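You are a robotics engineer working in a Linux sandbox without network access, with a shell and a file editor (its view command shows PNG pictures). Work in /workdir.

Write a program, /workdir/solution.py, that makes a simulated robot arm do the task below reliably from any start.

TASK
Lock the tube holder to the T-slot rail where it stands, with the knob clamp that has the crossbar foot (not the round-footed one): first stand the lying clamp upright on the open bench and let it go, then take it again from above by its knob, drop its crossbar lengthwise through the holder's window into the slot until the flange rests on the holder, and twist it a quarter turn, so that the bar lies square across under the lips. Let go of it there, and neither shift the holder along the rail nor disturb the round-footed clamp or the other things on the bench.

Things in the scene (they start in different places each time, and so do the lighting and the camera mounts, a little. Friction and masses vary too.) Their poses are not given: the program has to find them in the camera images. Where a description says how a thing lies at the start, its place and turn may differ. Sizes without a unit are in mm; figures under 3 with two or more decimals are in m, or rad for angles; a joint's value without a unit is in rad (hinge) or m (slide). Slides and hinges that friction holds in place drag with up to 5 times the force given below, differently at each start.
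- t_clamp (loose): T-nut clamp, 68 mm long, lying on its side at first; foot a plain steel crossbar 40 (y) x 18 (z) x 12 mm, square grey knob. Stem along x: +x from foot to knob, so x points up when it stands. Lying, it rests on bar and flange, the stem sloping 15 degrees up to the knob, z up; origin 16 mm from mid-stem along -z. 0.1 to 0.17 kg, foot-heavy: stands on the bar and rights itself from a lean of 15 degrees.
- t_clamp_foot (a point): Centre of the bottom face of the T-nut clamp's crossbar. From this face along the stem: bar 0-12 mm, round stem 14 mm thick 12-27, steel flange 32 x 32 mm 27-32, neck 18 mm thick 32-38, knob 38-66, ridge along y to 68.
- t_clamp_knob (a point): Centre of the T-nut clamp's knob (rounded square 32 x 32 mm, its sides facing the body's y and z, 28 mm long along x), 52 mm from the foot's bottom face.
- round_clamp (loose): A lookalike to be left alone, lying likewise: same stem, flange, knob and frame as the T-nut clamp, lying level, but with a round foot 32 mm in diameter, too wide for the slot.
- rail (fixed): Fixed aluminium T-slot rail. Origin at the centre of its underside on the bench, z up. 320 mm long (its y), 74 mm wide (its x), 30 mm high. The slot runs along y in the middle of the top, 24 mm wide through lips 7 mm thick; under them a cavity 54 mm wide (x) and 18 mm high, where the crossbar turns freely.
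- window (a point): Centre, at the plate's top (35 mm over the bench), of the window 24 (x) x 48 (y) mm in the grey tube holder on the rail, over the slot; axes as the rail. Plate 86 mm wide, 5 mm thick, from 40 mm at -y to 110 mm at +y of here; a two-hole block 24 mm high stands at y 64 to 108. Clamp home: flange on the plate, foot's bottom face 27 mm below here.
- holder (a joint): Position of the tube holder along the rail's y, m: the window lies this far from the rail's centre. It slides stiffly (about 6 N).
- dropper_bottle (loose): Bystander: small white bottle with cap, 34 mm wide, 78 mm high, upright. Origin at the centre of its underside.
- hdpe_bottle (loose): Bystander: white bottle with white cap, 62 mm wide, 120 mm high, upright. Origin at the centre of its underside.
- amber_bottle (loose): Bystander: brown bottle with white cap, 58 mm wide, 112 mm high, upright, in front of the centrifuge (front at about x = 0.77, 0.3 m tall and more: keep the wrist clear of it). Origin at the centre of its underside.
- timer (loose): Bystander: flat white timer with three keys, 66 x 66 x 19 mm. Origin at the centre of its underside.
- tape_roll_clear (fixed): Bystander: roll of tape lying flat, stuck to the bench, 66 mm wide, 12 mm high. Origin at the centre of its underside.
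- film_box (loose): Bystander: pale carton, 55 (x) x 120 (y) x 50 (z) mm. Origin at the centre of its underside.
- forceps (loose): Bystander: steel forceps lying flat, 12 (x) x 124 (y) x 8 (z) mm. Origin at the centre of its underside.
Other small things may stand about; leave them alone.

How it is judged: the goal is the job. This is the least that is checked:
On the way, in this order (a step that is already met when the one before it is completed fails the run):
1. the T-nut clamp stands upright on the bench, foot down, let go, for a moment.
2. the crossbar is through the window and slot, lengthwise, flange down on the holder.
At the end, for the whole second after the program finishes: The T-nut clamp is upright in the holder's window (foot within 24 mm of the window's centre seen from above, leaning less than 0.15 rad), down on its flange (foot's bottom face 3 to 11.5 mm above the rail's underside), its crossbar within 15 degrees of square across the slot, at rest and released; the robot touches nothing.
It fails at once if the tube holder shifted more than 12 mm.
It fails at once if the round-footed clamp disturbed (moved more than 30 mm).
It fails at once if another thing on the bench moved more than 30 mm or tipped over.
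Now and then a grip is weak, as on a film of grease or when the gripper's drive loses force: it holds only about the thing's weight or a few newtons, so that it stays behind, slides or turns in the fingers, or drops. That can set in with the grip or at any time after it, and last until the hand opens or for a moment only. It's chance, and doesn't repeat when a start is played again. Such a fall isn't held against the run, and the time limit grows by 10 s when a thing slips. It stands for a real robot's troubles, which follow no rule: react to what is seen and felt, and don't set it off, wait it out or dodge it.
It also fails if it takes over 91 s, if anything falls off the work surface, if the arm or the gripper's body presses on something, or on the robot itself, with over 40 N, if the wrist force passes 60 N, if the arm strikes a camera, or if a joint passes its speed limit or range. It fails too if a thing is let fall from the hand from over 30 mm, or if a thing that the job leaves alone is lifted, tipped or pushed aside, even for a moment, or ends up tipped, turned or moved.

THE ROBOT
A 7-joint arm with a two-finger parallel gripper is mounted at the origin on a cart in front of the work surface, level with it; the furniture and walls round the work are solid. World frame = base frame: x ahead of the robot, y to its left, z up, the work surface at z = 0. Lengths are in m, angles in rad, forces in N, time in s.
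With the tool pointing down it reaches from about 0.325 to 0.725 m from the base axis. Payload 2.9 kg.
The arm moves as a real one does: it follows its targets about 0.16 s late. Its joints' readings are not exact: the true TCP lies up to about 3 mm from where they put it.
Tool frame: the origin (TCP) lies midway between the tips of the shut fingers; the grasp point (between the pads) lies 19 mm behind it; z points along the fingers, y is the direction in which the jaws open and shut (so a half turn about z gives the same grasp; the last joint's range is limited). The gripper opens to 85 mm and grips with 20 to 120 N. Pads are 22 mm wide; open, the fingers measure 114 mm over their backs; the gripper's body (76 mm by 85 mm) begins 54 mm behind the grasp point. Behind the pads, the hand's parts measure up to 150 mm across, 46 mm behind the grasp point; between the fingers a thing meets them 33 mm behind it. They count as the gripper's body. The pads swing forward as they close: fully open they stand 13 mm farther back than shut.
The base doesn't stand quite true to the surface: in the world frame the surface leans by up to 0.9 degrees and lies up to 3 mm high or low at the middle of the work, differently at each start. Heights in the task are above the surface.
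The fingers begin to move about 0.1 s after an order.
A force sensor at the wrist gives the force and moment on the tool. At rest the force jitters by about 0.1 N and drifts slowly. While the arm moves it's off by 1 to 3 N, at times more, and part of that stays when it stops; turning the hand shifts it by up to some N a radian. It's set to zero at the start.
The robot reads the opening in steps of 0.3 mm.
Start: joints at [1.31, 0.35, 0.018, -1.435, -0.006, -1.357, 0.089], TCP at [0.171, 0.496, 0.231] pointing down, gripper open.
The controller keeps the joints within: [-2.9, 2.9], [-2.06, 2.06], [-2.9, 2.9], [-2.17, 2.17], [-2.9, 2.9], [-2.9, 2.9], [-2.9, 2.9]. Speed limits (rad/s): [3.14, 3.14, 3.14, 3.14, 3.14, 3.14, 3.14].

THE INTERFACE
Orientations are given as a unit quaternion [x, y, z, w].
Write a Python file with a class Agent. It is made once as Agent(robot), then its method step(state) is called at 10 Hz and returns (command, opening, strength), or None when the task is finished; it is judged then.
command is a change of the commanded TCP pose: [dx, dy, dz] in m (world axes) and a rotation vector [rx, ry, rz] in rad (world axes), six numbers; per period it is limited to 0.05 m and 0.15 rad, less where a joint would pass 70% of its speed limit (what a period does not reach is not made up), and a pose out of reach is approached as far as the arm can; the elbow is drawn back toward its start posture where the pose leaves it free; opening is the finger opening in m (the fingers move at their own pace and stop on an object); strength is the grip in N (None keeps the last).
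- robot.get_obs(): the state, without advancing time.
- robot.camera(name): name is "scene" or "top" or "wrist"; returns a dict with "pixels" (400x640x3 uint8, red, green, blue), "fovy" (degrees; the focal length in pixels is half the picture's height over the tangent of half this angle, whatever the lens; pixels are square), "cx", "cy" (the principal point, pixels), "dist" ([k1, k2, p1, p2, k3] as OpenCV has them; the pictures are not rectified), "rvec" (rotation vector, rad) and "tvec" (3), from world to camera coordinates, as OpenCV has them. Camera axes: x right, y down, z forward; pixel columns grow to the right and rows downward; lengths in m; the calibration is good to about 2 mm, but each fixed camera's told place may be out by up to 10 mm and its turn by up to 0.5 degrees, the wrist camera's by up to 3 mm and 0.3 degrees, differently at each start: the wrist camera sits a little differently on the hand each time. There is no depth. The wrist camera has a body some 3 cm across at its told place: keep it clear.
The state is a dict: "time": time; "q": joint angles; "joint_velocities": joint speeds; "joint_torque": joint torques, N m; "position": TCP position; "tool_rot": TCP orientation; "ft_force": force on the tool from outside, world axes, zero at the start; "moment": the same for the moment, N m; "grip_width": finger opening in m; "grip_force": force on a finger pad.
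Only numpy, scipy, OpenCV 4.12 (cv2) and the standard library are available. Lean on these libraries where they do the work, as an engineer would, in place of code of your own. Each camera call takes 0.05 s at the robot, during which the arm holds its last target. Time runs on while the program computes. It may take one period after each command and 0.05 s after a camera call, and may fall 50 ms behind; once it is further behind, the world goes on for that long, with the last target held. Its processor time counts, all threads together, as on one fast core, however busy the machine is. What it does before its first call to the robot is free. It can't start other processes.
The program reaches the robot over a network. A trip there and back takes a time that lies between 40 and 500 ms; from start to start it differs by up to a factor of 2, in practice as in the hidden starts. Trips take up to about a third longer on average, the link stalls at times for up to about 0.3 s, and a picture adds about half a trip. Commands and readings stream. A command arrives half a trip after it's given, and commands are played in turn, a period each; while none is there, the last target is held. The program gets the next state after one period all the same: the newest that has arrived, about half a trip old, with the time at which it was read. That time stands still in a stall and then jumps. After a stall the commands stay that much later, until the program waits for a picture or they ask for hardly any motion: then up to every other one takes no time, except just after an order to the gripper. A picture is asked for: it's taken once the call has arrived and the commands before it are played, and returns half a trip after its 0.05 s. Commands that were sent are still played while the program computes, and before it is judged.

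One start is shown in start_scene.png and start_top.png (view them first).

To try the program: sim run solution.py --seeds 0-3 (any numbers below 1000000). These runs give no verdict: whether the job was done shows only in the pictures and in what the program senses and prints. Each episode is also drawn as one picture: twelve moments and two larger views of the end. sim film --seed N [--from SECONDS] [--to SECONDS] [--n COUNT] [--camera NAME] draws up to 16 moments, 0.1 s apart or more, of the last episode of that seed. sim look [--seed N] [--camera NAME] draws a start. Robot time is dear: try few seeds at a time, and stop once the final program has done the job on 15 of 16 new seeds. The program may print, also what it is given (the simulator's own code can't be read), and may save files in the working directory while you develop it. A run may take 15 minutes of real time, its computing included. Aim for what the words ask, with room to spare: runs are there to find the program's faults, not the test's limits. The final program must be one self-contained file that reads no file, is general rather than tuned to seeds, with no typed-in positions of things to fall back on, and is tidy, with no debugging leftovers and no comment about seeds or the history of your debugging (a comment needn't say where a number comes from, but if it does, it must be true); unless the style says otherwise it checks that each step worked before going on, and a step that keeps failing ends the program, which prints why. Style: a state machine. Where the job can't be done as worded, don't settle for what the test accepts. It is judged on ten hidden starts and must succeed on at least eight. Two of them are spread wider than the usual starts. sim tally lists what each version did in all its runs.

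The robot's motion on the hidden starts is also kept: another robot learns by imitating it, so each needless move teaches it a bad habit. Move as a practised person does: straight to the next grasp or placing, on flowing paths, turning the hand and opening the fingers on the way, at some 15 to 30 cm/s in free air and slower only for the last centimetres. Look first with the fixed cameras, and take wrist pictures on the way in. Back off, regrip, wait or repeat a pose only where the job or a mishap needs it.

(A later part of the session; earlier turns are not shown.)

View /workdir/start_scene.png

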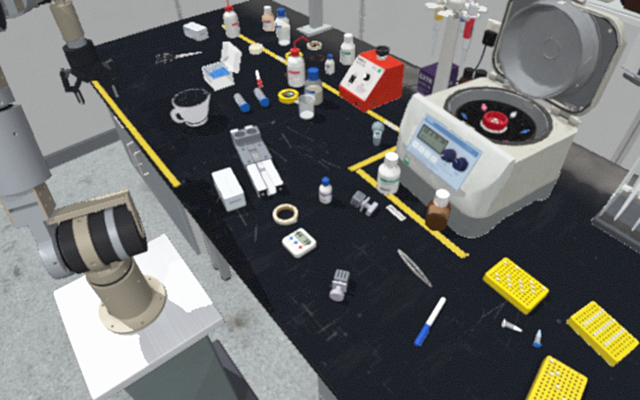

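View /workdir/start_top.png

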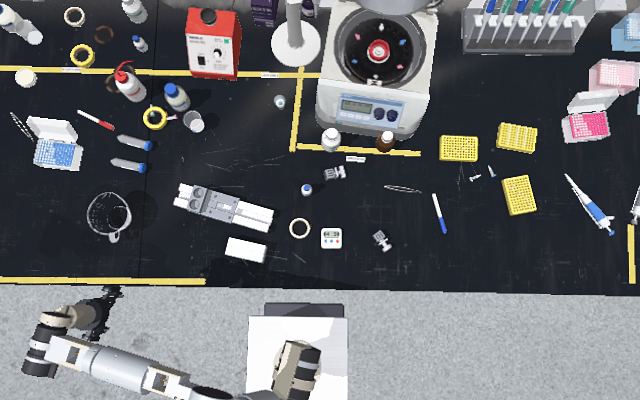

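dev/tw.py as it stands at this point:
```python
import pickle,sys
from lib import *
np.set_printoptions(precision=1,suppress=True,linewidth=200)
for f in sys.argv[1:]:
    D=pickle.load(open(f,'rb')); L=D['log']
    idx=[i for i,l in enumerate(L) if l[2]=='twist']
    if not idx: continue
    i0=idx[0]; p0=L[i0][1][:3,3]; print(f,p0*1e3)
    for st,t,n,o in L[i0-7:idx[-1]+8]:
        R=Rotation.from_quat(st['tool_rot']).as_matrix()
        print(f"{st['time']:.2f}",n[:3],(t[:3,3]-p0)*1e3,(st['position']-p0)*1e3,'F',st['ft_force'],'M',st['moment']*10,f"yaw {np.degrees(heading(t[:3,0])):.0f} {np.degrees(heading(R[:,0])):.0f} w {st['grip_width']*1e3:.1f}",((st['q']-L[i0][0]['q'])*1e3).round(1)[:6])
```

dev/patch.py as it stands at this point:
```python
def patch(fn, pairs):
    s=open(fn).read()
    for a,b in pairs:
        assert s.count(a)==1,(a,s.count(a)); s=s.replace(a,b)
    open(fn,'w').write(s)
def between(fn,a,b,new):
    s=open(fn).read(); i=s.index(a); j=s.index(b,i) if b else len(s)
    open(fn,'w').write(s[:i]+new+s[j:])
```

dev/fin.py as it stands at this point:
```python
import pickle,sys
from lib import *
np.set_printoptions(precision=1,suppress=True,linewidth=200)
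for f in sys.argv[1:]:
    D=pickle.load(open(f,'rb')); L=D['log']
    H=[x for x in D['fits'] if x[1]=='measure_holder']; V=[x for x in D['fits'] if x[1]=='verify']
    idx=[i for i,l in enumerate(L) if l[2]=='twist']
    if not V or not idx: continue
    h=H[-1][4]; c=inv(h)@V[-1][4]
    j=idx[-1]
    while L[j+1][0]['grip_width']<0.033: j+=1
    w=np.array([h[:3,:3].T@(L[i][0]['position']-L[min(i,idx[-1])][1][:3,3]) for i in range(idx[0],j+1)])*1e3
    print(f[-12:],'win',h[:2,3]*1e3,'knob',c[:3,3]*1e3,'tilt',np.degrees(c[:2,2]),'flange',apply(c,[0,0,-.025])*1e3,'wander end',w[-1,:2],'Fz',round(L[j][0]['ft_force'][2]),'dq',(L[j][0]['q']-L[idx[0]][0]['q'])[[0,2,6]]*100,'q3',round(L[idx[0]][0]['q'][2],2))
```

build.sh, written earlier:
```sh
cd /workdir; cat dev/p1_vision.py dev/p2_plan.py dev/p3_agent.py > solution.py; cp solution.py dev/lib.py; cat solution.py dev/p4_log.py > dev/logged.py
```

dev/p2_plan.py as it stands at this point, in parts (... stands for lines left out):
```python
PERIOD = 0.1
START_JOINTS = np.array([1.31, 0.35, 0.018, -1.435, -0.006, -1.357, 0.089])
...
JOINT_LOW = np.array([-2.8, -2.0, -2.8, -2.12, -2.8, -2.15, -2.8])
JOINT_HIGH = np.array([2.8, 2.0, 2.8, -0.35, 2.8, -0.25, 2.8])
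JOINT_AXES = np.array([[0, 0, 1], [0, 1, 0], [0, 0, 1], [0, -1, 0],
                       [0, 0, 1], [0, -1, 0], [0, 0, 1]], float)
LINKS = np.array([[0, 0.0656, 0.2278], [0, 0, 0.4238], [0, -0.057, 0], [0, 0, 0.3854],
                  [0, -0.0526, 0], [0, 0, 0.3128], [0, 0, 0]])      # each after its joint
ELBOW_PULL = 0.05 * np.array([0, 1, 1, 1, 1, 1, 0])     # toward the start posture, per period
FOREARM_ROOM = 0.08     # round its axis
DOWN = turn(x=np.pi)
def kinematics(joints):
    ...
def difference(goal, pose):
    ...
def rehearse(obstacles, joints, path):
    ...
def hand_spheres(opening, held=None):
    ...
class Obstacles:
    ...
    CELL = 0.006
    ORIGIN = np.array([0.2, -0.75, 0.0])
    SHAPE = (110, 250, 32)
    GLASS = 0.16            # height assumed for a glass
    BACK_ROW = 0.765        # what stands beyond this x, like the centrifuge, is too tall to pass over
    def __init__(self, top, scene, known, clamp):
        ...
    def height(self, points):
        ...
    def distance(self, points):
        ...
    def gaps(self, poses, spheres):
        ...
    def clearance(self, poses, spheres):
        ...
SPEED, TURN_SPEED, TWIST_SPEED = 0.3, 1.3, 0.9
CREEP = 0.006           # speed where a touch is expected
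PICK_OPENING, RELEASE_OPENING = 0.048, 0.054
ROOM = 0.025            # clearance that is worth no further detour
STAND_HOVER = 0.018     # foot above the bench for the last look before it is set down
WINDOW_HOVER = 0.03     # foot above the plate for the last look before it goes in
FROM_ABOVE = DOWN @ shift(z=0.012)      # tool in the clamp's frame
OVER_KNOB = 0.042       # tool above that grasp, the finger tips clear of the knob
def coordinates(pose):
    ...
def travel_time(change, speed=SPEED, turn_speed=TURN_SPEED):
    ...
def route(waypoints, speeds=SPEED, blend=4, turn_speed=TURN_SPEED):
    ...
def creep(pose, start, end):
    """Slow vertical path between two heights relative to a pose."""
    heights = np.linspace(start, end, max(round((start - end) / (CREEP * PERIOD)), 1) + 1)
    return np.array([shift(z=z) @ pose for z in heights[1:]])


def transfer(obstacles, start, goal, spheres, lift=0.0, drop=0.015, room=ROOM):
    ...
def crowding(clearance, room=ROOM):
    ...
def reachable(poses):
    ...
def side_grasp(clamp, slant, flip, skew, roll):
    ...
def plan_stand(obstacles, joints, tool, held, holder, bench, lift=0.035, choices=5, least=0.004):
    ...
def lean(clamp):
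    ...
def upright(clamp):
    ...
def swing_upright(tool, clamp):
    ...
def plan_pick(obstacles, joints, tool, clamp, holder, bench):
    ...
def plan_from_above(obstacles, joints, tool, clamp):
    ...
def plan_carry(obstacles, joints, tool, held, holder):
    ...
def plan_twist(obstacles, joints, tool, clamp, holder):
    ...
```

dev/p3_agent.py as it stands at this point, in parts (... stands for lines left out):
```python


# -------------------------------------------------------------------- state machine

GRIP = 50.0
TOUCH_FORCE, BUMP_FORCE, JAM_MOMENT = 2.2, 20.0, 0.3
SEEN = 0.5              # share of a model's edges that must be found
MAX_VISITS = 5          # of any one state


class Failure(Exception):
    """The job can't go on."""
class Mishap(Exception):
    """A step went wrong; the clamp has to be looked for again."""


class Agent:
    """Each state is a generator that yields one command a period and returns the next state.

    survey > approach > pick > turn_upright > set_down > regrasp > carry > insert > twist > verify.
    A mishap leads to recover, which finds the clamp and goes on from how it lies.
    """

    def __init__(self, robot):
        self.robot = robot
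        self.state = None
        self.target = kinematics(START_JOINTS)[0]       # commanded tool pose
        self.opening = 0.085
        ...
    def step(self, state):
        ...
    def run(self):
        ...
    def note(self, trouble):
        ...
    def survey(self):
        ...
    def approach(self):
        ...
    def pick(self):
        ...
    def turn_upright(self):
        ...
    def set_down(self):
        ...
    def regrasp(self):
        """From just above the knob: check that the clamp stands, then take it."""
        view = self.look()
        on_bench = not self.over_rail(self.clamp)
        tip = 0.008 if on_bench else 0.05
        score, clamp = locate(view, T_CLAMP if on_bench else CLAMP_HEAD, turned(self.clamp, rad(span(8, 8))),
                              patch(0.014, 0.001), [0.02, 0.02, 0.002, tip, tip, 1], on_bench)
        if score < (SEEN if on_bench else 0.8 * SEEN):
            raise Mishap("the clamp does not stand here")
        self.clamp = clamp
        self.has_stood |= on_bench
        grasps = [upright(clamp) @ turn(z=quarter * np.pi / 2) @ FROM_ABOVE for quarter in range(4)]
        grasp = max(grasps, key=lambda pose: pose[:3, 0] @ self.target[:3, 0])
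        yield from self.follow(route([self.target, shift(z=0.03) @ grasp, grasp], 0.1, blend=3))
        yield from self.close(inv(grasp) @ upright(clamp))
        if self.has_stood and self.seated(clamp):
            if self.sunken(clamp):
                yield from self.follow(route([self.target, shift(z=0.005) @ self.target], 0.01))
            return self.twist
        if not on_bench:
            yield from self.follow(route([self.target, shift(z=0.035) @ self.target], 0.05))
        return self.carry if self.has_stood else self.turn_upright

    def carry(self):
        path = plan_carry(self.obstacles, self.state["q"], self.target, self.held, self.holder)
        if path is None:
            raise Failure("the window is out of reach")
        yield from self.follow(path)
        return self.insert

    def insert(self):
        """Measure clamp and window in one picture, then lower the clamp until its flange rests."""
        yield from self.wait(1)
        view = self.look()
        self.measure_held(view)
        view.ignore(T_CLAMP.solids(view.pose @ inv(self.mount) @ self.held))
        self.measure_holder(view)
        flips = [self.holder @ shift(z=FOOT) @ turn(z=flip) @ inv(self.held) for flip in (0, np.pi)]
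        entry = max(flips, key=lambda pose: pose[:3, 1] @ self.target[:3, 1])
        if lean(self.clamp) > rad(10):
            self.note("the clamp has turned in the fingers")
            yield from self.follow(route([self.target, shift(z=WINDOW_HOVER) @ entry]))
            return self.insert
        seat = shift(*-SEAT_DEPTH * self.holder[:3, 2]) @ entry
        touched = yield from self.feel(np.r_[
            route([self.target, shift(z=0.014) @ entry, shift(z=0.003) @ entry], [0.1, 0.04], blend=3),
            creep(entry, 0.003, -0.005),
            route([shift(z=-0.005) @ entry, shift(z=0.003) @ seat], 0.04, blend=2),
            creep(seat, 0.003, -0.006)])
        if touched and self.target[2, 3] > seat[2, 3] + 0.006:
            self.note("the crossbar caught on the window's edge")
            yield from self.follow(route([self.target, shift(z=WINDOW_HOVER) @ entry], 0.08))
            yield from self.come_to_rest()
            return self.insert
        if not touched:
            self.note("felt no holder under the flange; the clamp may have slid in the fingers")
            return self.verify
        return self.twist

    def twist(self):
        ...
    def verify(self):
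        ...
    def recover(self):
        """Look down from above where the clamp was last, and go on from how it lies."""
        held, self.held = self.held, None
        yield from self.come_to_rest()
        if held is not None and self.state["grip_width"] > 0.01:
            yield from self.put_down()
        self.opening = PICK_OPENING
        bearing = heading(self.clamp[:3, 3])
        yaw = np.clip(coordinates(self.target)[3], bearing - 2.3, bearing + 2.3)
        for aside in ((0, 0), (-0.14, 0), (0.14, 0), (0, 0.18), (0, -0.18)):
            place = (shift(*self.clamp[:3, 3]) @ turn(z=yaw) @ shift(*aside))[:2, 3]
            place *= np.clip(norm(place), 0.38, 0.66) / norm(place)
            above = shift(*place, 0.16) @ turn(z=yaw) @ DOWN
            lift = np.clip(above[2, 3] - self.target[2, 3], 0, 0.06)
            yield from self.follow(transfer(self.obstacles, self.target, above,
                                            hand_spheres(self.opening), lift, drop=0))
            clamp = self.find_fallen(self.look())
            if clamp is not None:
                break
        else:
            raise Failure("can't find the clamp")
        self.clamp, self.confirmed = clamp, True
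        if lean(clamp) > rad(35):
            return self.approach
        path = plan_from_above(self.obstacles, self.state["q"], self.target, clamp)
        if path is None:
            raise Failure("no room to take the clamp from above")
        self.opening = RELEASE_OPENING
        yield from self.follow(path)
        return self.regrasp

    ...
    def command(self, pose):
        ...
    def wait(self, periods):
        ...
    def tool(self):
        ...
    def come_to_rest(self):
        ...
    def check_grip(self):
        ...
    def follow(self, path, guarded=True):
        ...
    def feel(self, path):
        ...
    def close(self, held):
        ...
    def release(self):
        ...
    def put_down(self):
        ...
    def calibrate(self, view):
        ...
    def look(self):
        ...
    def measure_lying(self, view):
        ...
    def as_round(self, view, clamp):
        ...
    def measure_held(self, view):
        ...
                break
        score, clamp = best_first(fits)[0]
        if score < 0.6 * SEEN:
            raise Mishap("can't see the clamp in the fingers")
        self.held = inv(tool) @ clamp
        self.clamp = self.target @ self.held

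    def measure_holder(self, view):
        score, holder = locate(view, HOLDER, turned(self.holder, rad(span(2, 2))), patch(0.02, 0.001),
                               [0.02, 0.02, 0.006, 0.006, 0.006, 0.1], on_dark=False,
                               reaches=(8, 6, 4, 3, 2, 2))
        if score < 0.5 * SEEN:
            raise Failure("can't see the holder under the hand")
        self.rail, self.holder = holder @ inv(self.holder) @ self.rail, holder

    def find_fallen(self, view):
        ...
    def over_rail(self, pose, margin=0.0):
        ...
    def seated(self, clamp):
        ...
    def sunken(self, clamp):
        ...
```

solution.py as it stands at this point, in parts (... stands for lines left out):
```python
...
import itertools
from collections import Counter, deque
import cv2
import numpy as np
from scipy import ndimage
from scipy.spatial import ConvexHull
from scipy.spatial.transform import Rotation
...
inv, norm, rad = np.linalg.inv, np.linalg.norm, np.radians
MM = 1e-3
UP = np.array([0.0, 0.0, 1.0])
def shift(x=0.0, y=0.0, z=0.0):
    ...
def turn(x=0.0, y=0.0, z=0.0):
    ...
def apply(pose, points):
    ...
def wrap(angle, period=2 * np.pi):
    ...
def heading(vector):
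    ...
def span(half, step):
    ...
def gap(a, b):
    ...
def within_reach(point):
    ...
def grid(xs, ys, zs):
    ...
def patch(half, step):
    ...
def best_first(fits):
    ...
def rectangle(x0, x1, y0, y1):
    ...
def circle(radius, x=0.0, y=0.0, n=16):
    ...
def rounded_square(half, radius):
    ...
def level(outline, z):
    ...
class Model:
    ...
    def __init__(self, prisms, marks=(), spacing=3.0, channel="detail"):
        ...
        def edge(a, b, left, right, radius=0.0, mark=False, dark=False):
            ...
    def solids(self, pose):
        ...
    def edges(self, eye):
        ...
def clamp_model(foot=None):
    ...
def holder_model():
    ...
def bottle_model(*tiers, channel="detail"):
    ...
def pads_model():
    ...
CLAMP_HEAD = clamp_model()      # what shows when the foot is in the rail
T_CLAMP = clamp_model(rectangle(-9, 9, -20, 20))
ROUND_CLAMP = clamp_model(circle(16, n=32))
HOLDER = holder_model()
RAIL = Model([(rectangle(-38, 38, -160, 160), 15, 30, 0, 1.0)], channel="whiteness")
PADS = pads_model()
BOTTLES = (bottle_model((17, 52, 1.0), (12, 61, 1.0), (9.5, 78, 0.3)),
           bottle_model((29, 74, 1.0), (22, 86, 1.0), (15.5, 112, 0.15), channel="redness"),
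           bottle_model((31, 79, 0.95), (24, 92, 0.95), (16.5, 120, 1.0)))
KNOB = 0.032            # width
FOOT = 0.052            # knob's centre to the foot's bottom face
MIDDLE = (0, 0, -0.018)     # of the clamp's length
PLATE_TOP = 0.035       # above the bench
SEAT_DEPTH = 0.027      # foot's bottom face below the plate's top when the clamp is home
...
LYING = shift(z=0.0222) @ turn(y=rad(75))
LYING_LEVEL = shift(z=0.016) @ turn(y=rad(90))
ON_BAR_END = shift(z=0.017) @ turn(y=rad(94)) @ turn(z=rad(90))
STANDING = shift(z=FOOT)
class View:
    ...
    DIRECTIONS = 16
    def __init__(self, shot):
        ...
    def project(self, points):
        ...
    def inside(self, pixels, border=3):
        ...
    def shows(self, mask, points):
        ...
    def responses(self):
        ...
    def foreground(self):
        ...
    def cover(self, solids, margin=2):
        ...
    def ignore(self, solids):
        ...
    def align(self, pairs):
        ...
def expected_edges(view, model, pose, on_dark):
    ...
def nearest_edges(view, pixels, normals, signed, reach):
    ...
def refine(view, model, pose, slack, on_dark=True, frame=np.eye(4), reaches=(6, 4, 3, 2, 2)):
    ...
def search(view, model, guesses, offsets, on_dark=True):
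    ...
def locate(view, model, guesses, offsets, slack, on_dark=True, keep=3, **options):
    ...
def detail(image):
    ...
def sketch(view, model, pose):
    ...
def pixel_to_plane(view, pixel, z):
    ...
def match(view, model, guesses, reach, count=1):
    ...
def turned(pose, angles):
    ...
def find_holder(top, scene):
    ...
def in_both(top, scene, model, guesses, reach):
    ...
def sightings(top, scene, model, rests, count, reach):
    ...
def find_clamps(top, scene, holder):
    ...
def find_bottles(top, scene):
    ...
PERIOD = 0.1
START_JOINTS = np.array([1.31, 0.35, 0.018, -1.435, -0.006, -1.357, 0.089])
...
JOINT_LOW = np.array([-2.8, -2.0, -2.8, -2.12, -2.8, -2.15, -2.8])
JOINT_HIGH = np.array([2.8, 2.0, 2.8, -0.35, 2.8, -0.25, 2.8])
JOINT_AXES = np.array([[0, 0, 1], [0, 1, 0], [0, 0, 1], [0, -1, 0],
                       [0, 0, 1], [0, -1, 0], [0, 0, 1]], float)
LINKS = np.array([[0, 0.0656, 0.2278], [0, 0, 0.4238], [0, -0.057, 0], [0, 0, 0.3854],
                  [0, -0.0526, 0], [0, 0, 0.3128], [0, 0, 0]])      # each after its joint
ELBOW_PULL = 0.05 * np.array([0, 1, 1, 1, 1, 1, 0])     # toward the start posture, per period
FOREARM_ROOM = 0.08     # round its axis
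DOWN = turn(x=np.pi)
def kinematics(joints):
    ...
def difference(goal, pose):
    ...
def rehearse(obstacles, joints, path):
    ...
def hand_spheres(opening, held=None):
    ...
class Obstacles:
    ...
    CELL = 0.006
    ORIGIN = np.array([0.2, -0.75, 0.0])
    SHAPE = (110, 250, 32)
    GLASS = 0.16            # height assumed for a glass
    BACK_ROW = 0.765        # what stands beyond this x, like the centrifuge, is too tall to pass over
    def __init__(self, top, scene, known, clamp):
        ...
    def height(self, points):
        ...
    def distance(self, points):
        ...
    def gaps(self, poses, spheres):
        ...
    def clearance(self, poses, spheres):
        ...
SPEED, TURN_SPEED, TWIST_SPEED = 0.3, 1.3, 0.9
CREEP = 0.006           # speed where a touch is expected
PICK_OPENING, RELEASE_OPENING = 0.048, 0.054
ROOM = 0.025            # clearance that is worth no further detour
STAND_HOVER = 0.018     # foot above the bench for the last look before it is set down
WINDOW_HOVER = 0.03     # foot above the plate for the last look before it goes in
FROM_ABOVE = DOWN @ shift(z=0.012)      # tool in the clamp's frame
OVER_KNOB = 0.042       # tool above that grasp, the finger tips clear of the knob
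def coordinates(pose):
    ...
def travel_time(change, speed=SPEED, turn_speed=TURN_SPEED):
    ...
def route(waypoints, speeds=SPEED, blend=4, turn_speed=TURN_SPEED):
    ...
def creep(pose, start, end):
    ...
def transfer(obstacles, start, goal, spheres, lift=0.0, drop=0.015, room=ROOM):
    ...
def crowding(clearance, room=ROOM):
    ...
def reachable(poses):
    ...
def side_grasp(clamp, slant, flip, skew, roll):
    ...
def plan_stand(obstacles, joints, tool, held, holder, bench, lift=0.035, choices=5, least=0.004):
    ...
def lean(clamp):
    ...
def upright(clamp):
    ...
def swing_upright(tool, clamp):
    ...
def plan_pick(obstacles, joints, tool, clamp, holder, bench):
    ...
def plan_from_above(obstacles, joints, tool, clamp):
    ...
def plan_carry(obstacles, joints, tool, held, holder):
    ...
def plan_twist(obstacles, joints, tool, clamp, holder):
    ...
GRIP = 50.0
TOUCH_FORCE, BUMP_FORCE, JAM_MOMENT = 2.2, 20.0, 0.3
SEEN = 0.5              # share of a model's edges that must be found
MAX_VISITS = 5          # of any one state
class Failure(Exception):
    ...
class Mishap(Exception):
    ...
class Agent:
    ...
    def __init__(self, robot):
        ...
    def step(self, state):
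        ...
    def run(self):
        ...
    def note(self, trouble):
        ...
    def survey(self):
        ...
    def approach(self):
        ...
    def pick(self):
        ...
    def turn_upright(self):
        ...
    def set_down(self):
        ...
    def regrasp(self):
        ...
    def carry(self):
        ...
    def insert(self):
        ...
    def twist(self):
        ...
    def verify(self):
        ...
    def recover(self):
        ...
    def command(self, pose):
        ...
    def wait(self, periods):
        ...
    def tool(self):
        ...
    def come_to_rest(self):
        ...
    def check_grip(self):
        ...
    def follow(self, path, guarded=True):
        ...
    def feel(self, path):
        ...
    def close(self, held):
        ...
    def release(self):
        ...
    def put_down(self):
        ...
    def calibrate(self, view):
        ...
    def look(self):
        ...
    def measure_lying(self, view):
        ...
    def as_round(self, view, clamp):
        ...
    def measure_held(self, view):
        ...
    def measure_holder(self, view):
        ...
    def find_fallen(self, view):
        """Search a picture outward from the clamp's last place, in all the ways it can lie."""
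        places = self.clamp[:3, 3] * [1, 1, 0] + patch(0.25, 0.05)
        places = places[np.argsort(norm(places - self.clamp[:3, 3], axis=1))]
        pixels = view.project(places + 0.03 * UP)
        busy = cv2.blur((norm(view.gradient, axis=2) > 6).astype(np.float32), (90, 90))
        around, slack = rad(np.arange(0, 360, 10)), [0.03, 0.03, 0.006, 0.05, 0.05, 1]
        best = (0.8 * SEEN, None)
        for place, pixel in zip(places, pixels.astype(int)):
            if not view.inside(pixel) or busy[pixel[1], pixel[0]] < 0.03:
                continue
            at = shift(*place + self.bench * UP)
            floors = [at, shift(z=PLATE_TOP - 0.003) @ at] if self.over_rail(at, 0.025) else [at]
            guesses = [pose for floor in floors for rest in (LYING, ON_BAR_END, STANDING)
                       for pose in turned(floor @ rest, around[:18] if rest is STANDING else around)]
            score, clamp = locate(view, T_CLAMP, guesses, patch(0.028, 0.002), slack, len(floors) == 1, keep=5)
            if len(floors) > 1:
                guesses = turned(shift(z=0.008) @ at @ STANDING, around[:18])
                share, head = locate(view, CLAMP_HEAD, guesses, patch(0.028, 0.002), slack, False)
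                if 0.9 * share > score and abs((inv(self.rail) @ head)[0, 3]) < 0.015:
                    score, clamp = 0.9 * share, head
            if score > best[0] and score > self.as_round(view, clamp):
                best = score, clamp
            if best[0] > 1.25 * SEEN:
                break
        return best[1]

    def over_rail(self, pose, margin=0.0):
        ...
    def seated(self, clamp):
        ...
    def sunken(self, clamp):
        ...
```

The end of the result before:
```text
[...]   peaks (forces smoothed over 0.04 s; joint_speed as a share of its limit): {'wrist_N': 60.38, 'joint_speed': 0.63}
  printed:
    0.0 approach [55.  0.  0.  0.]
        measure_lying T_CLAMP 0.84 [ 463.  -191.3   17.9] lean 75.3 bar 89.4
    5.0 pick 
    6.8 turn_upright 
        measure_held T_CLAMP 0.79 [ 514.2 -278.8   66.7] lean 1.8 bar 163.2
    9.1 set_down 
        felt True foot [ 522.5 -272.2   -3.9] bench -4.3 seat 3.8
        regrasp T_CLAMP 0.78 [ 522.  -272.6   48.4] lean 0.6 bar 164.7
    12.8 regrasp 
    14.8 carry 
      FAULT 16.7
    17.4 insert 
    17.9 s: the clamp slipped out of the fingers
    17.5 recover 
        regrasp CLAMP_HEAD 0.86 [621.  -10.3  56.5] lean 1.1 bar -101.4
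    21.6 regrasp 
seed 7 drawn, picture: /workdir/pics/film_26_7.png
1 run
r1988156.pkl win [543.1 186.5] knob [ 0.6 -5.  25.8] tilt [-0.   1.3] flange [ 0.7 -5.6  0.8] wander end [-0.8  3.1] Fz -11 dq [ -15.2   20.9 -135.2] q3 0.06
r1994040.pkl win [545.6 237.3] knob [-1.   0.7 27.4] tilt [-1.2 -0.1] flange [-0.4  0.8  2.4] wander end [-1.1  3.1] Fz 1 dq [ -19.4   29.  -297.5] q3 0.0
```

```bash
cd /workdir && sim film --seed 7 --from 17 --n 16 --camera wrist; python3 dev/tw.py data/r1988156.pkl | cut -c1-110
```

View /workdir/pics/film_26_7.png

```text
picture: /workdir/pics/part_13_7.png
data/r1988156.pkl [541.1 182.9  54. ]
21.74 reg [-0.2 -0.1 -3.7] [ 0.2 -0.3 -4.1] F [ 1.  -0.1  4.3] M [ 1.1 -1.  -0.1] yaw -4 -4 w 31.2 [-6.9 -0.8 
21.84 reg [-0.2 -0.1 -2.9] [ 0.1 -0.3 -4.2] F [1.6 0.2 6.2] M [ 1.5 -1.7 -0.3] yaw -4 -4 w 31.2 [-5.7 -0.5  8.
21.94 reg [-0.2 -0.1 -2.1] [-0.  -0.4 -4.1] F [ 1.6 -0.   6. ] M [ 1.4 -1.7 -0.1] yaw -4 -4 w 31.2 [-4.6 -0.5 
22.07 reg [-0.2 -0.1 -1.2] [-0.2 -0.5 -4.1] F [1.8 0.1 5.4] M [ 1.6 -2.4 -0.2] yaw -4 -4 w 31.2 [-3.5 -0.5  4.
22.16 reg [-0.2 -0.1 -0.5] [-0.3 -0.5 -4.1] F [1.8 0.2 5. ] M [ 1.4 -2.2 -0.2] yaw -4 -4 w 31.2 [-2.6 -0.5  3.
22.27 reg [-0.2 -0.1 -0.1] [-0.5 -0.6 -4.1] F [1.9 0.2 4.9] M [ 1.4 -2.6 -0.3] yaw -4 -4 w 31.2 [-1.7 -0.5  2.
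22.37 reg [-0.2 -0.1  0. ] [-1.6 -0.8 -4.1] F [ 1.1 -0.1  1.3] M [ 0.3 -1.3 -0.2] yaw -4 -4 w 31.2 [-0.8 -0.2 
22.45 twi [0. 0. 0.] [-2.3 -0.9 -4. ] F [ 0.3 -0.2 -1.6] M [-0.1 -0.2 -0.2] yaw -3 -4 w 31.2 [0. 0. 0. 0. 0. 0
22.57 twi [ 0.2  0.1 -0. ] [-1.8 -0.6 -3.1] F [ 0.4 -0.4 -1.6] M [-0.2 -0.1 -0. ] yaw -2 -4 w 31.2 [ 1.1 -0.  
22.66 twi [ 0.4  0.1 -0. ] [-1.4 -0.5 -2.5] F [ 0.3 -0.1 -1.6] M [-0.1 -0.4 -0.1] yaw 0 -4 w 31.2 [ 1.8 -0.1 -
22.76 twi [ 0.5  0.1 -0. ] [-1.  -0.4 -2. ] F [ 0.6 -0.2 -1.5] M [-0.  -0.3 -0.2] yaw 4 -4 w 31.2 [ 2.3 -0.  -
22.86 twi [ 0.7  0.1 -0. ] [-0.6 -0.3 -1.7] F [ 0.4 -0.  -1.8] M [-0.  -0.5 -0.3] yaw 9 -3 w 31.2 [ 2.3 -0.  -
22.94 twi [ 0.9  0.1 -0. ] [-0.7 -0.3 -1.7] F [-0.1 -0.3 -2.4] M [-0.4  0.  -0.1] yaw 14 -2 w 31.2 [ 1.7 -0.2 
23.02 twi [ 1.  0. -0.] [-0.5  0.7 -1.1] F [ 0.3 -0.  -1.9] M [ 0.1  0.1 -0.1] yaw 19 -1 w 31.2 [-1.4 -1.6  2.
23.17 twi [ 1.1 -0.2 -0. ] [ 0.7  1.7 -0.9] F [-0.4 -0.2 -9. ] M [-1.3 -0.6  0. ] yaw 23 4 w 31.2 [-13.   -2.8
23.24 twi [ 1.1 -0.4 -0. ] [ 1.3  2.1 -0.9] F [  0.6   0.2 -10.2] M [-0.1 -2.6 -0.3] yaw 28 8 w 31.2 [-20.7  -
23.36 twi [ 1.1 -0.7 -0. ] [ 1.4  2.3 -1. ] F [ 0.9  0.1 -9.6] M [ 0.4 -2.  -0.2] yaw 33 13 w 31.2 [-33.5  -6.
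23.44 twi [ 1.1 -0.9 -0. ] [ 1.4  2.2 -1. ] F [  1.1   0.1 -10.2] M [ 0.7 -2.  -0.2] yaw 38 17 w 31.2 [-42.8  
23.54 twi [ 1.1 -1.2 -0. ] [ 1.4  2.  -1. ] F [  0.3   1.  -10.9] M [ 0.8 -2.7 -0.1] yaw 43 22 w 31.2 [-53.9 -
23.62 twi [ 1.2 -1.4 -0. ] [ 1.4  2.  -1. ] F [  0.1   0.8 -10.9] M [ 1.6 -3.5 -0.3] yaw 48 26 w 31.2 [-62.9 -
23.76 twi [ 1.2 -1.6 -0. ] [ 1.2  1.7 -1. ] F [  0.9   1.  -11.2] M [ 2.1 -3.6 -0.2] yaw 53 32 w 31.2 [-76.8 -
23.86 twi [ 1.3 -1.8 -0. ] [ 1.1  1.6 -1.1] F [  0.6   1.6 -11.1] M [ 2.5 -3.3 -0.2] yaw 58 37 w 31.2 [-86.9 -
23.96 twi [ 1.4 -2.  -0. ] [ 1.   1.4 -1.1] F [  0.    1.1 -10.7] M [ 2.9 -2.9 -0.3] yaw 63 42 w 31.2 [-96.7 -
24.07 twi [ 1.5 -2.1 -0. ] [ 1.   1.3 -1.1] F [  0.6   1.3 -10.9] M [ 2.9 -2.6 -0.3] yaw 68 48 w 31.2 [-106.9 
24.12 twi [ 1.7 -2.3 -0. ] [ 0.9  1.2 -1.1] F [  0.5   0.6 -10.9] M [ 3.2 -2.4 -0.1] yaw 72 51 w 31.2 [-112.3 
24.27 twi [ 1.8 -2.5 -0. ] [ 1.   1.  -1.2] F [  0.2   1.4 -10.7] M [ 3.4 -2.1 -0.2] yaw 76 58 w 31.2 [-124.8 
24.35 twi [ 1.9 -2.6 -0. ] [ 1.1  0.9 -1.2] F [ -0.1   1.7 -10.7] M [ 3.5 -1.4 -0.3] yaw 79 62 w 31.2 [-131.9 
24.45 twi [ 1.9 -2.7 -0. ] [ 1.2  0.8 -1.2] F [ -0.    2.1 -11.1] M [ 3.7 -1.2 -0.4] yaw 80 66 w 31.2 [-140.  
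24.57 twi [ 1.9 -2.8 -0. ] [ 1.4  0.6 -1.2] F [ -0.2   1.4 -11. ] M [ 3.7 -1.  -0.2] yaw 80 72 w 31.2 [-147.7 
24.66 ver [ 1.9 -2.8 -0. ] [ 1.6  0.5 -1.2] F [ -0.3   1.6 -10.6] M [ 3.5 -0.7 -0.2] yaw 80 75 w 31.2 [-151.4 
24.76 ver [ 1.9 -2.8 -0. ] [ 1.7  0.4 -1.2] F [ -0.    1.5 -11.1] M [ 3.7 -1.2 -0.2] yaw 80 77 w 31.2 [-152.3 
24.85 ver [ 1.9 -2.8 -0. ] [ 1.7  0.4 -1.2] F [  0.1   1.6 -10.9] M [ 4.3 -1.2 -0.1] yaw 80 79 w 31.2 [-152.2 
24.94 ver [ 1.9 -2.8 -0. ] [ 1.4 -1.5 -1. ] F [ 0.3 -0.7 -1.8] M [-0.6  0.1  0.3] yaw 80 80 w 33.6 [-149.6  -2
25.07 ver [ 1.9 -2.8  2.9] [ 3.2 -6.   1.5] F [ 0.6 -0.7  0.1] M [-0.7 -0.4  0.1] yaw 80 80 w 51.7 [-144.4  -3
25.16 ver [ 1.9 -2.8 13.4] [ 2.5 -6.9  1.3] F [ 0.5 -0.9 -0.1] M [-0.4 -0.2  0.4] yaw 80 80 w 54.1 [-139.2  -3
25.24 ver [ 1.9 -2.8 28.6] [ 1.6 -5.8  1.1] F [ 0.2 -0.4 -0.1] M [-0.2 -0.3  0.1] yaw 80 80 w 54.1 [-134.   -3
```

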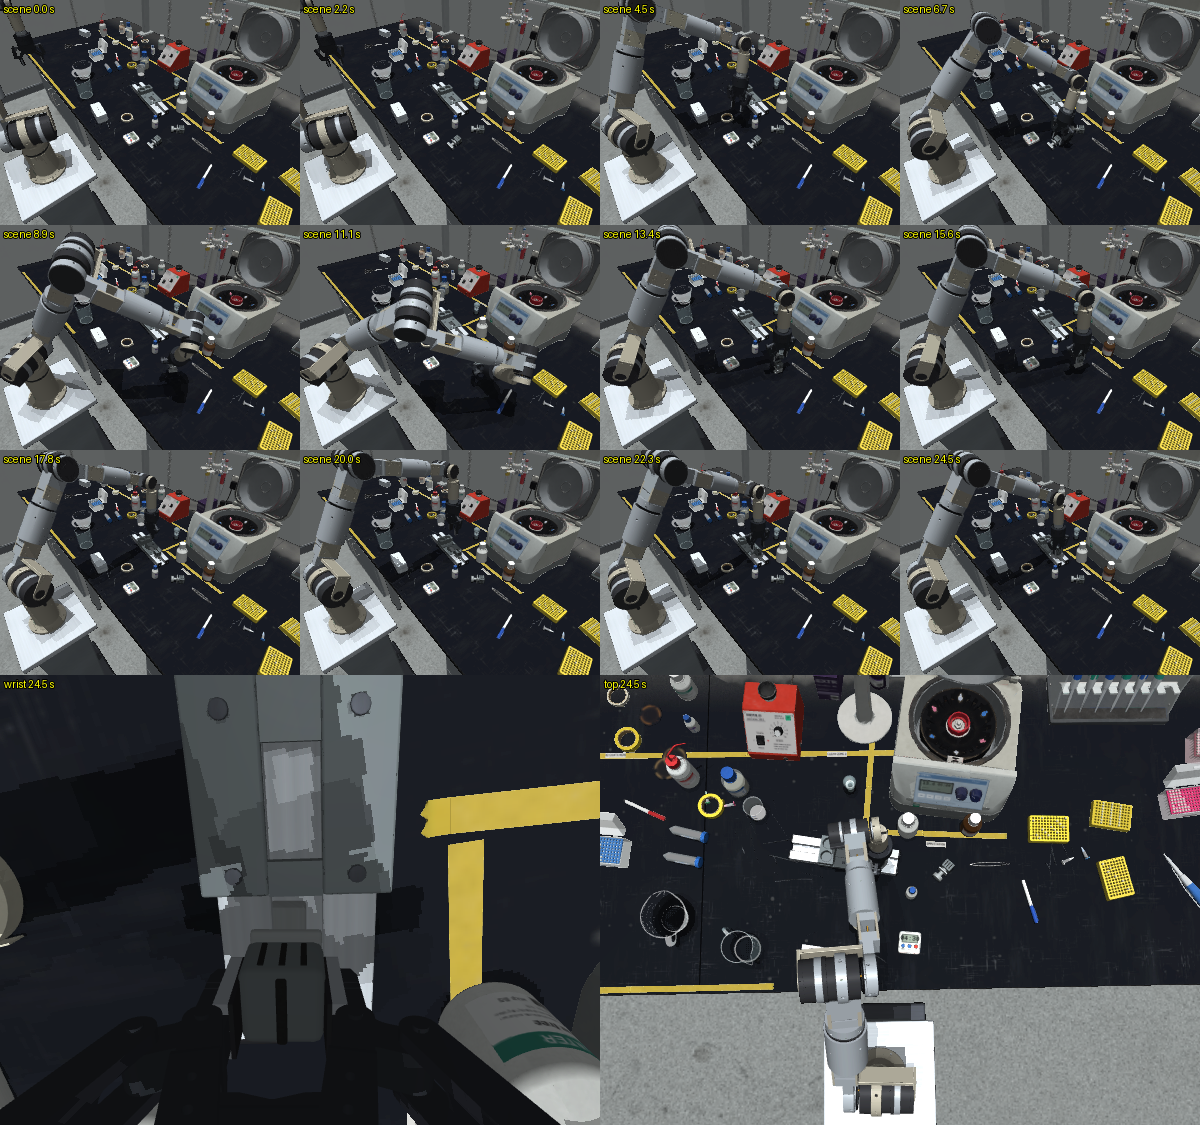

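```bash
cd /workdir && mv data/r*.pkl data/old/; python3 - <<'E'
import sys; sys.path.insert(0,'dev')
from patch import *
patch('dev/p2_plan.py',[("max(round((start - end) / (CREEP * PERIOD)), 1)","max(round(abs(end - start) / (CREEP * PERIOD)), 1)")])
patch('dev/p3_agent.py',[
("TOUCH_FORCE, BUMP_FORCE, JAM_MOMENT = 2.2, 20.0, 0.3","TOUCH_FORCE, SNAG_FORCE, BUMP_FORCE, JAM_MOMENT = 2.2, 6.0, 20.0, 0.3"),
("""        self.has_stood |= on_bench
""","""        self.has_stood |= on_bench
        if not on_bench:
            self.measure_holder(view, clamp)
"""),
("""        if self.has_stood and self.seated(clamp):
            if self.sunken(clamp):
                yield from self.follow(route([self.target, shift(z=0.005) @ self.target], 0.01))
            return self.twist
        if not on_bench:
            yield from self.follow(route([self.target, shift(z=0.035) @ self.target], 0.05))
        return self.carry if self.has_stood else self.turn_upright
""","""        if self.has_stood and self.seated(clamp):
            return self.reseat if self.sunken(clamp) else self.twist
        return self.carry if on_bench else self.draw_out

    def reseat(self):
        \"\"\"Lift the flange's edge out of the window and rest it over the slot's middle.\"\"\"
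        aside = (inv(self.holder) @ self.clamp)[0, 3]
        goal, raised = shift(*-aside * self.holder[:3, 0]) @ self.target, shift(z=0.005)
        yield from self.follow(route([self.target, raised @ self.target, raised @ goal, goal],
                                     [0.015, 0.003, 0.015]))
        return self.twist

    def draw_out(self):
        \"\"\"Lift a fallen clamp off the rail; a foot down in the slot is first lined up with it.\"\"\"
        start, local = self.target, inv(self.holder) @ upright(self.clamp)
        if local[2, 3] < FOOT - 0.015:
            lengthwise = turn(z=0 if local[0, 0] > 0 else np.pi)
            start = self.holder @ shift(0, *local[1:3, 3]) @ lengthwise @ inv(self.held)
            lining_up = route([self.target, shift(z=0.003) @ start], CREEP, turn_speed=TWIST_SPEED)
            for pose in [*lining_up, *creep(start, 0.003, 0.018)]:
                yield self.command(pose)
                self.check_grip()
                if self.state["ft_force"][2] < -SNAG_FORCE:
                    yield from self.follow(route([self.target, start], blend=1))
                    yield from self.release()
                    raise Mishap("the crossbar snags under a lip")
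        yield from self.follow(route([self.target, shift(z=0.035) @ start], 0.05))
        return self.carry if self.has_stood else self.turn_upright
"""),
("""        view.ignore(T_CLAMP.solids(view.pose @ inv(self.mount) @ self.held))
        self.measure_holder(view)
""","""        if not self.measure_holder(view, view.pose @ inv(self.mount) @ self.held, 0.5 * SEEN):
            raise Failure("can't see the holder under the hand")
"""),
("""    def measure_holder(self, view):
""","""    def measure_holder(self, view, clamp, needed=0.7 * SEEN):
        \"\"\"Update the holder's and rail's poses, looking past the clamp; tells whether that worked.\"\"\"
        view.ignore(T_CLAMP.solids(clamp))
"""),
("""        if score < 0.5 * SEEN:
            raise Failure("can't see the holder under the hand")
        self.rail, self.holder = holder @ inv(self.holder) @ self.rail, holder
""","""        if score > needed:
            self.rail, self.holder = holder @ inv(self.holder) @ self.rail, holder
        return score > needed
"""),
("""            clamp = self.find_fallen(self.look())
""","""            view = self.look()
            clamp = self.find_fallen(view)
"""),
("""        self.clamp, self.confirmed = clamp, True
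""","""        self.clamp, self.confirmed = clamp, True
        if self.over_rail(clamp, 0.02):
            self.measure_holder(view, clamp)
"""),
("""    A mishap leads to recover, which finds the clamp and goes on from how it lies.
""","""    A mishap leads to recover, which finds the clamp and goes on from how it lies; reseat and
    draw_out are for a clamp that has to be taken again on the rail.
"""),
])
E
sh dev/build.sh; F='grep -v -e as_round -e held.change'
(cat dev/logged.py; echo 'FAULTS=[("carry",19,4,.036)]'; cat dev/p5_fault.py) > dev/faulty.py; sim run dev/faulty.py --seeds 7 | $F | tail -n +10
(cat dev/logged.py; echo 'FAULTS=[("carry",17,4,.036)]'; cat dev/p5_fault.py) > dev/faulty.py; sim run dev/faulty.py --seeds 13 | $F ;  python3 dev/fin.py data/r*.pkl
```

```text
        felt True foot [ 522.5 -272.2   -4. ] bench -4.3 seat 3.7
        regrasp T_CLAMP 0.81 [ 522.2 -273.3   48.3] lean 0.5 bar 164.7
    12.8 regrasp 
    14.6 carry 
      FAULT 16.5
    17.2 insert 
    17.7 s: the clamp slipped out of the fingers
    17.2 recover 
        measure_holder HOLDER 0.69 [635.1  59.9  36.3] lean 0.3 bar 80.3
        regrasp CLAMP_HEAD 0.78 [621.6  -7.6  58.2] lean 2.8 bar 82.6
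        measure_holder HOLDER 0.62 [635.6  59.4  36.3] lean 0.7 bar 80.0
    20.5 regrasp 
    22.2 draw_out 
    26.4 carry 
    27.2 insert 
        measure_held T_CLAMP 0.71 [634.2  60.  118.5] lean 1.1 bar 80.7
        measure_holder HOLDER 0.58 [634.7  59.4  36.4] lean 0.6 bar 80.0
        felt True foot [634.6  59.7   8.3] bench -4.0 seat 9.4
    31.9 twist 
    34.1 verify 
        verify CLAMP_HEAD 0.76 [632.8  57.5  62.3] lean 1.0 bar 168.1
    Locked: the crossbar is 2.0 degrees from square
    35.1 end 
    /workdir/data/r2008935.pkl
seed 7 drawn, picture: /workdir/pics/film_27_7.png
1 run
seed 13: ran (58.18 s, 13.86 s of it while the program computed)
  peaks (forces smoothed over 0.04 s; joint_speed as a share of its limit): {'wrist_N': 14.08, 'joint_speed': 0.54}
  printed:
    0.0 approach [65.  0.  0.  0.]
        measure_lying T_CLAMP 0.86 [ 380.6 -196.3   20.6] lean 74.7 bar -150.1
    4.9 pick 
    6.7 turn_upright 
        measure_held T_CLAMP 0.77 [ 397.  -162.8   65.3] lean 2.7 bar 165.0
    8.7 set_down 
        felt True foot [ 400.9 -154.9   -1.9] bench -1.6 seat 6.3
        regrasp T_CLAMP 0.81 [ 400.5 -153.9   50.3] lean 0.4 bar 164.4
    12.5 regrasp 
    14.3 carry 
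      FAULT 16.0
    16.9 insert 
    17.6 s: the clamp slipped out of the fingers
    17.0 recover 
        measure_holder HOLDER 0.72 [702.9 110.8  31.1] lean 0.4 bar 97.1
        regrasp CLAMP_HEAD 0.34 [724.8  65.7  80.2] lean 6.6 bar -173.6
    30.8 s: the clamp does not stand here
    32.0 approach [50.  0.  0.  0.]
        measure_lying T_CLAMP 0.79 [549.  124.9  19. ] lean 74.6 bar -140.7
    37.5 pick 
    39.3 turn_upright 
        measure_held T_CLAMP 0.77 [572.   92.2  70.7] lean 2.5 bar 160.2
    41.4 set_down 
        felt True foot [569.  104.7  -2.1] bench -1.9 seat 4.1
        regrasp T_CLAMP 0.77 [568.8 104.8  49.6] lean 0.5 bar 159.7
    45.0 regrasp 
    46.6 carry 
    48.5 insert 
        measure_held T_CLAMP 0.73 [700.9 109.  114.3] lean 0.6 bar 97.1
        measure_holder HOLDER 0.56 [702.  111.   30.9] lean 0.4 bar 97.3
        felt True foot [701.8 111.1   2.9] bench -2.1 seat 3.9
    53.1 twist 
    55.4 verify 
        verify CLAMP_HEAD 0.74 [701.3 106.8  56.2] lean 0.9 bar -173.2
    Locked: the crossbar is 0.5 degrees from square
    56.3 end 
    /workdir/data/r2018896.pkl
seed 13 drawn, picture: /workdir/pics/film_28_13.png
1 run
r2008935.pkl win [634.7  59.4] knob [-1.7 -1.9 25.9] tilt [-0.2  1.6] flange [-1.6 -2.6  0.9] wander end [  2.2 -10. ] Fz 1 dq [ -14.5   22.5 -143.6] q3 0.08
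r2018896.pkl win [702. 111.] knob [-1.4 -4.  25.3] tilt [0.1 0.9] flange [-1.4 -4.4  0.3] wander end [ 0.1 -5.3] Fz 6 dq [ -11.6   22.6 -146.5] q3 0.1
```

```bash
cd /workdir && python3 - <<'E'
import pickle,sys,numpy as np,cv2
np.set_printoptions(precision=0,suppress=True)
D=pickle.load(open('data/r2018896.pkl','rb'))
F=[f for f in D['fits'] if f[1]=='find_fallen']
ps=sorted({f[0] for f in F})
for p in ps:
    G=[f for f in F if f[0]==p]; print(p,len(G))
    for f in sorted(G,key=lambda f:-f[3])[:5]: print('  ',f[2],round(f[3],2),f[4][:3,3]*1e3)
cv2.imwrite('m.png',np.hstack([np.asarray(D['pics'][p]['pixels'])[...,::-1] for p in ps]))
E
```

View /workdir/m.png

```text
7 96
   CLAMP_HEAD 0.58 [732.  90.  56.]
   CLAMP_HEAD 0.58 [732.  90.  56.]
   CLAMP_HEAD 0.58 [732.  90.  57.]
   T_CLAMP 0.56 [730.  58.  81.]
   CLAMP_HEAD 0.56 [731.  58.  62.]
9 39
   T_CLAMP 0.72 [550. 129.  20.]
   T_CLAMP 0.52 [687.  71. 100.]
   CLAMP_HEAD 0.5 [642. 130.  52.]
   CLAMP_HEAD 0.49 [688.  60.  60.]
   T_CLAMP 0.46 [669. 182.  84.]
```

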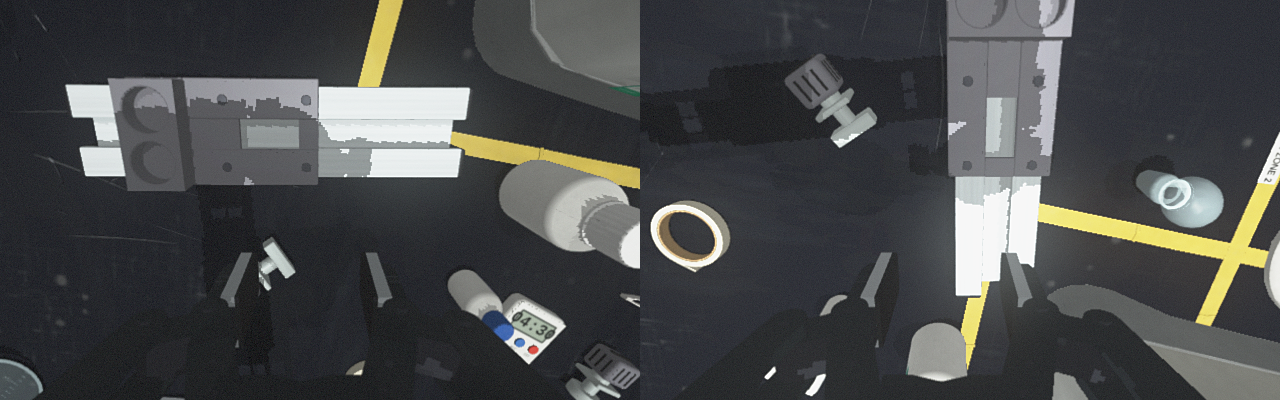

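```bash
cd /workdir && cat > dev/t9.py <<'E'
import pickle,time,glob,sys
from lib import *
import lib
np.set_printoptions(precision=0,suppress=True)
for fn in glob.glob('../data/r*.pkl')+glob.glob('../data/old/r*.pkl'):
    D=pickle.load(open(fn,'rb'))
    F=[f for f in D['fits'] if f[1]=='find_fallen']
    for p in sorted({f[0] for f in F}):
        a=Agent(None); top,scene=View(D['pics'][0]),View(D['pics'][1]); a.rail,a.holder=find_holder(top,scene)
        v=View(D['pics'][p]); v.pose=[f for f in F if f[0]==p][0][5]
        a.clamp=shift(*D['pics'][p]['obs']['position'][:2],0.05); a.bench=[f for f in D['fits'] if f[1]=='measure_lying'][0][4][2,3]-0.0222
        t=time.process_time(); c=a.find_fallen(v); print(fn[-12:],p,round(time.process_time()-t,2),None if c is None else (c[:3,3]*1e3,round(np.degrees(lean(c)))))
E
cd dev; python3 t9.py; sed -i 's/patch(0.028, 0.002)/patch(0.027, 0.003)/' lib.py; python3 t9.py;  python3 -m cProfile -s tottime t9.py | grep -A12 tottime
```

```text
r2008935.pkl 7 0.46 (array([621.,  -7.,  57.]), 1)
r2018896.pkl 7 10.01 (array([730.,  58.,  85.]), 1)
r2018896.pkl 9 2.05 (array([550., 129.,  20.]), 75)
r1963374.pkl 6 0.13 (array([ 519., -271.,   46.]), 1)
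r1826459.pkl 4 0.13 (array([ 666., -177.,   12.]), 75)
r1826459.pkl 6 0.56 (array([ 671., -179.,   12.]), 75)
r1826459.pkl 8 0.14 (array([ 669., -178.,   13.]), 75)
r1826459.pkl 10 0.13 (array([ 666., -174.,   13.]), 75)
r1826459.pkl 12 0.55 (array([ 671., -176.,   13.]), 75)
r1847173.pkl 4 0.12 (array([ 558., -113.,   17.]), 79)
r1847173.pkl 6 0.12 (array([ 530., -117.,   20.]), 76)
r1847173.pkl 10 3.65 (array([693., 155.,  14.]), 77)
r1835968.pkl 4 0.13 (array([ 475., -157.,   17.]), 76)
r1988156.pkl 7 0.23 (array([541., 183.,  63.]), 3)
r2008935.pkl 7 0.33 (array([620.,  -8.,  54.]), 2)
r2018896.pkl 7 7.03 (array([712.,  55.,  92.]), 7)
r2018896.pkl 9 1.54 (array([550., 129.,  20.]), 75)
r1963374.pkl 6 0.11 (array([ 519., -271.,   46.]), 1)
r1826459.pkl 4 0.1 (array([ 666., -177.,   12.]), 75)
r1826459.pkl 6 0.42 (array([ 671., -179.,   12.]), 75)
r1826459.pkl 8 0.1 (array([ 669., -178.,   13.]), 75)
r1826459.pkl 10 0.1 (array([ 666., -174.,   13.]), 75)
r1826459.pkl 12 0.42 (array([ 671., -176.,   13.]), 75)
r1847173.pkl 4 0.11 (array([ 558., -113.,   17.]), 79)
r1847173.pkl 6 0.1 (array([ 530., -117.,   20.]), 76)
r1847173.pkl 10 2.83 (array([693., 155.,  14.]), 77)
r1835968.pkl 4 0.1 (array([ 475., -157.,   17.]), 76)
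r1988156.pkl 7 0.18 (array([541., 183.,  63.]), 3)
   ncalls  tottime  percall  cumtime  percall filename:lineno(function)
    20845    2.497    0.000    6.320    0.000 lib.py:147(edges)
      221    1.896    0.009   11.953    0.054 lib.py:371(search)
   190781    1.706    0.000    1.706    0.000 {method 'reduce' of 'numpy.ufunc' objects}
    41690    1.242    0.000    1.242    0.000 {method 'reduceat' of 'numpy.ufunc' objects}
    37477    1.232    0.000    1.282    0.000 _methods.py:98(_clip)
    16548    1.149    0.000    1.149    0.000 {method 'take' of 'numpy.ndarray' objects}
    75318    0.890    0.000    0.890    0.000 lib.py:259(project)
     4297    0.616    0.000    1.009    0.000 lib.py:328(nearest_edges)
      490    0.546    0.001    0.546    0.001 {matchTemplate}
    20845    0.415    0.000    7.704    0.000 lib.py:318(expected_edges)
    25185    0.387    0.000    1.198    0.000 numeric.py:1556(cross)
      893    0.372    0.000    3.610    0.004 lib.py:346(refine)
```

```bash
cd /workdir && mv data/r*.pkl data/old/; sed -i 's/patch(0.028, 0.002)/patch(0.027, 0.003)/' dev/p3_agent.py; sh dev/build.sh
(cat dev/logged.py; echo 'FAULTS=[("turn_upright",5,3,.0316)]'; cat dev/p5_fault.py; cat <<'E'

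_L2 = Agent
class Agent(_L2):
    _once = True; _o2 = True
    def measure_holder(s, *a):
        r = super().measure_holder(*a)
        if s._o2: s._o2 = False; s.holder = s.holder @ shift(x=0.006); print("  FAULT holder")
        return r
    def twist(s):
        if s._once:
            s._once = False; print("  FAULT aside"); h = s.holder
            s.holder = h @ shift(x=0.007)
            r = yield from super().twist()
            s.holder = h
            return r
        return (yield from super().twist())
E
) > dev/faulty.py; sim run dev/faulty.py --seeds 11 | grep -v as_round;  python3 dev/fin.py data/r*.pkl
```

```text
seed 11: ran (37.13 s, 0.86 s of it while the program computed)
  peaks (forces smoothed over 0.04 s; joint_speed as a share of its limit): {'wrist_N': 18.94, 'joint_speed': 0.38}
  printed:
    0.0 approach [ 60. 180.   0.   0.]
        measure_lying T_CLAMP 0.82 [ 501.1 -302.9   18.6] lean 75.5 bar -98.1
    5.4 pick 
    7.4 turn_upright 
      FAULT 7.9
        measure_held T_CLAMP 0.78 [ 518.7 -204.9   70.8] lean 3.3 bar -172.0
        held change [-3.6  0.   2.4] [ 0.2  1.3 -0.8] at [-3.6  0.  -8.4]
    9.7 set_down 
        felt True foot [ 520.6 -199.1   -3.4] bench -3.6 seat 4.5
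        regrasp T_CLAMP 0.80 [ 520.4 -198.3   46.7] lean 0.1 bar -173.2
    13.4 regrasp 
    15.4 carry 
    18.1 insert 
        measure_held T_CLAMP 0.78 [595.4  75.1 114.6] lean 0.1 bar -105.7
        held change [-0.   0.   1.6] [-0.   0.1  0.3] at [ -0.    0.  -10.4]
        measure_holder HOLDER 0.64 [594.3  75.7  29.2] lean 0.4 bar 73.0
      FAULT holder
        felt True foot [600.   74.   27.8] bench -3.4 seat 2.2
    21.0 s: the crossbar caught on the window's edge
        measure_held T_CLAMP 0.77 [600.4  74.2 111.6] lean 0.4 bar -107.1
        held change [-0.  0.  0.] [-0.1  0.   0. ] at [ -0.1   0.  -10.3]
        measure_holder HOLDER 0.62 [594.4  75.8  29.9] lean 0.7 bar 73.0
        felt True foot [594.2  75.6   0.9] bench -3.4 seat 2.9
      FAULT aside
    26.8 twist 
    29.1 verify 
        verify CLAMP_HEAD 0.77 [596.   75.9  52.3] lean 3.3 bar -18.5
    30.3 s: an edge of the flange has sunk into the window
        regrasp CLAMP_HEAD 0.80 [596.8  76.4  52.9] lean 4.1 bar -16.7
        measure_holder HOLDER 0.68 [595.1  75.7  29.7] lean 0.6 bar 73.2
    30.0 regrasp 
    32.1 reseat 
    33.6 twist 
    34.2 verify 
        verify CLAMP_HEAD 0.79 [599.   76.6  55.4] lean 0.8 bar -16.1
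    Locked: the crossbar is 0.8 degrees from square
    35.1 end 
    /workdir/data/r2036720.pkl
seed 11 drawn, picture: /workdir/pics/film_29_11.png
1 run
r2036720.pkl win [595.1  75.7] knob [ 3.4  1.7 25.7] tilt [-0.2  0.2] flange [3.5 1.7 0.7] wander end [ 1.1 -0. ] Fz 5 dq [  -2.2    3.3 -155.9] q3 0.06
```

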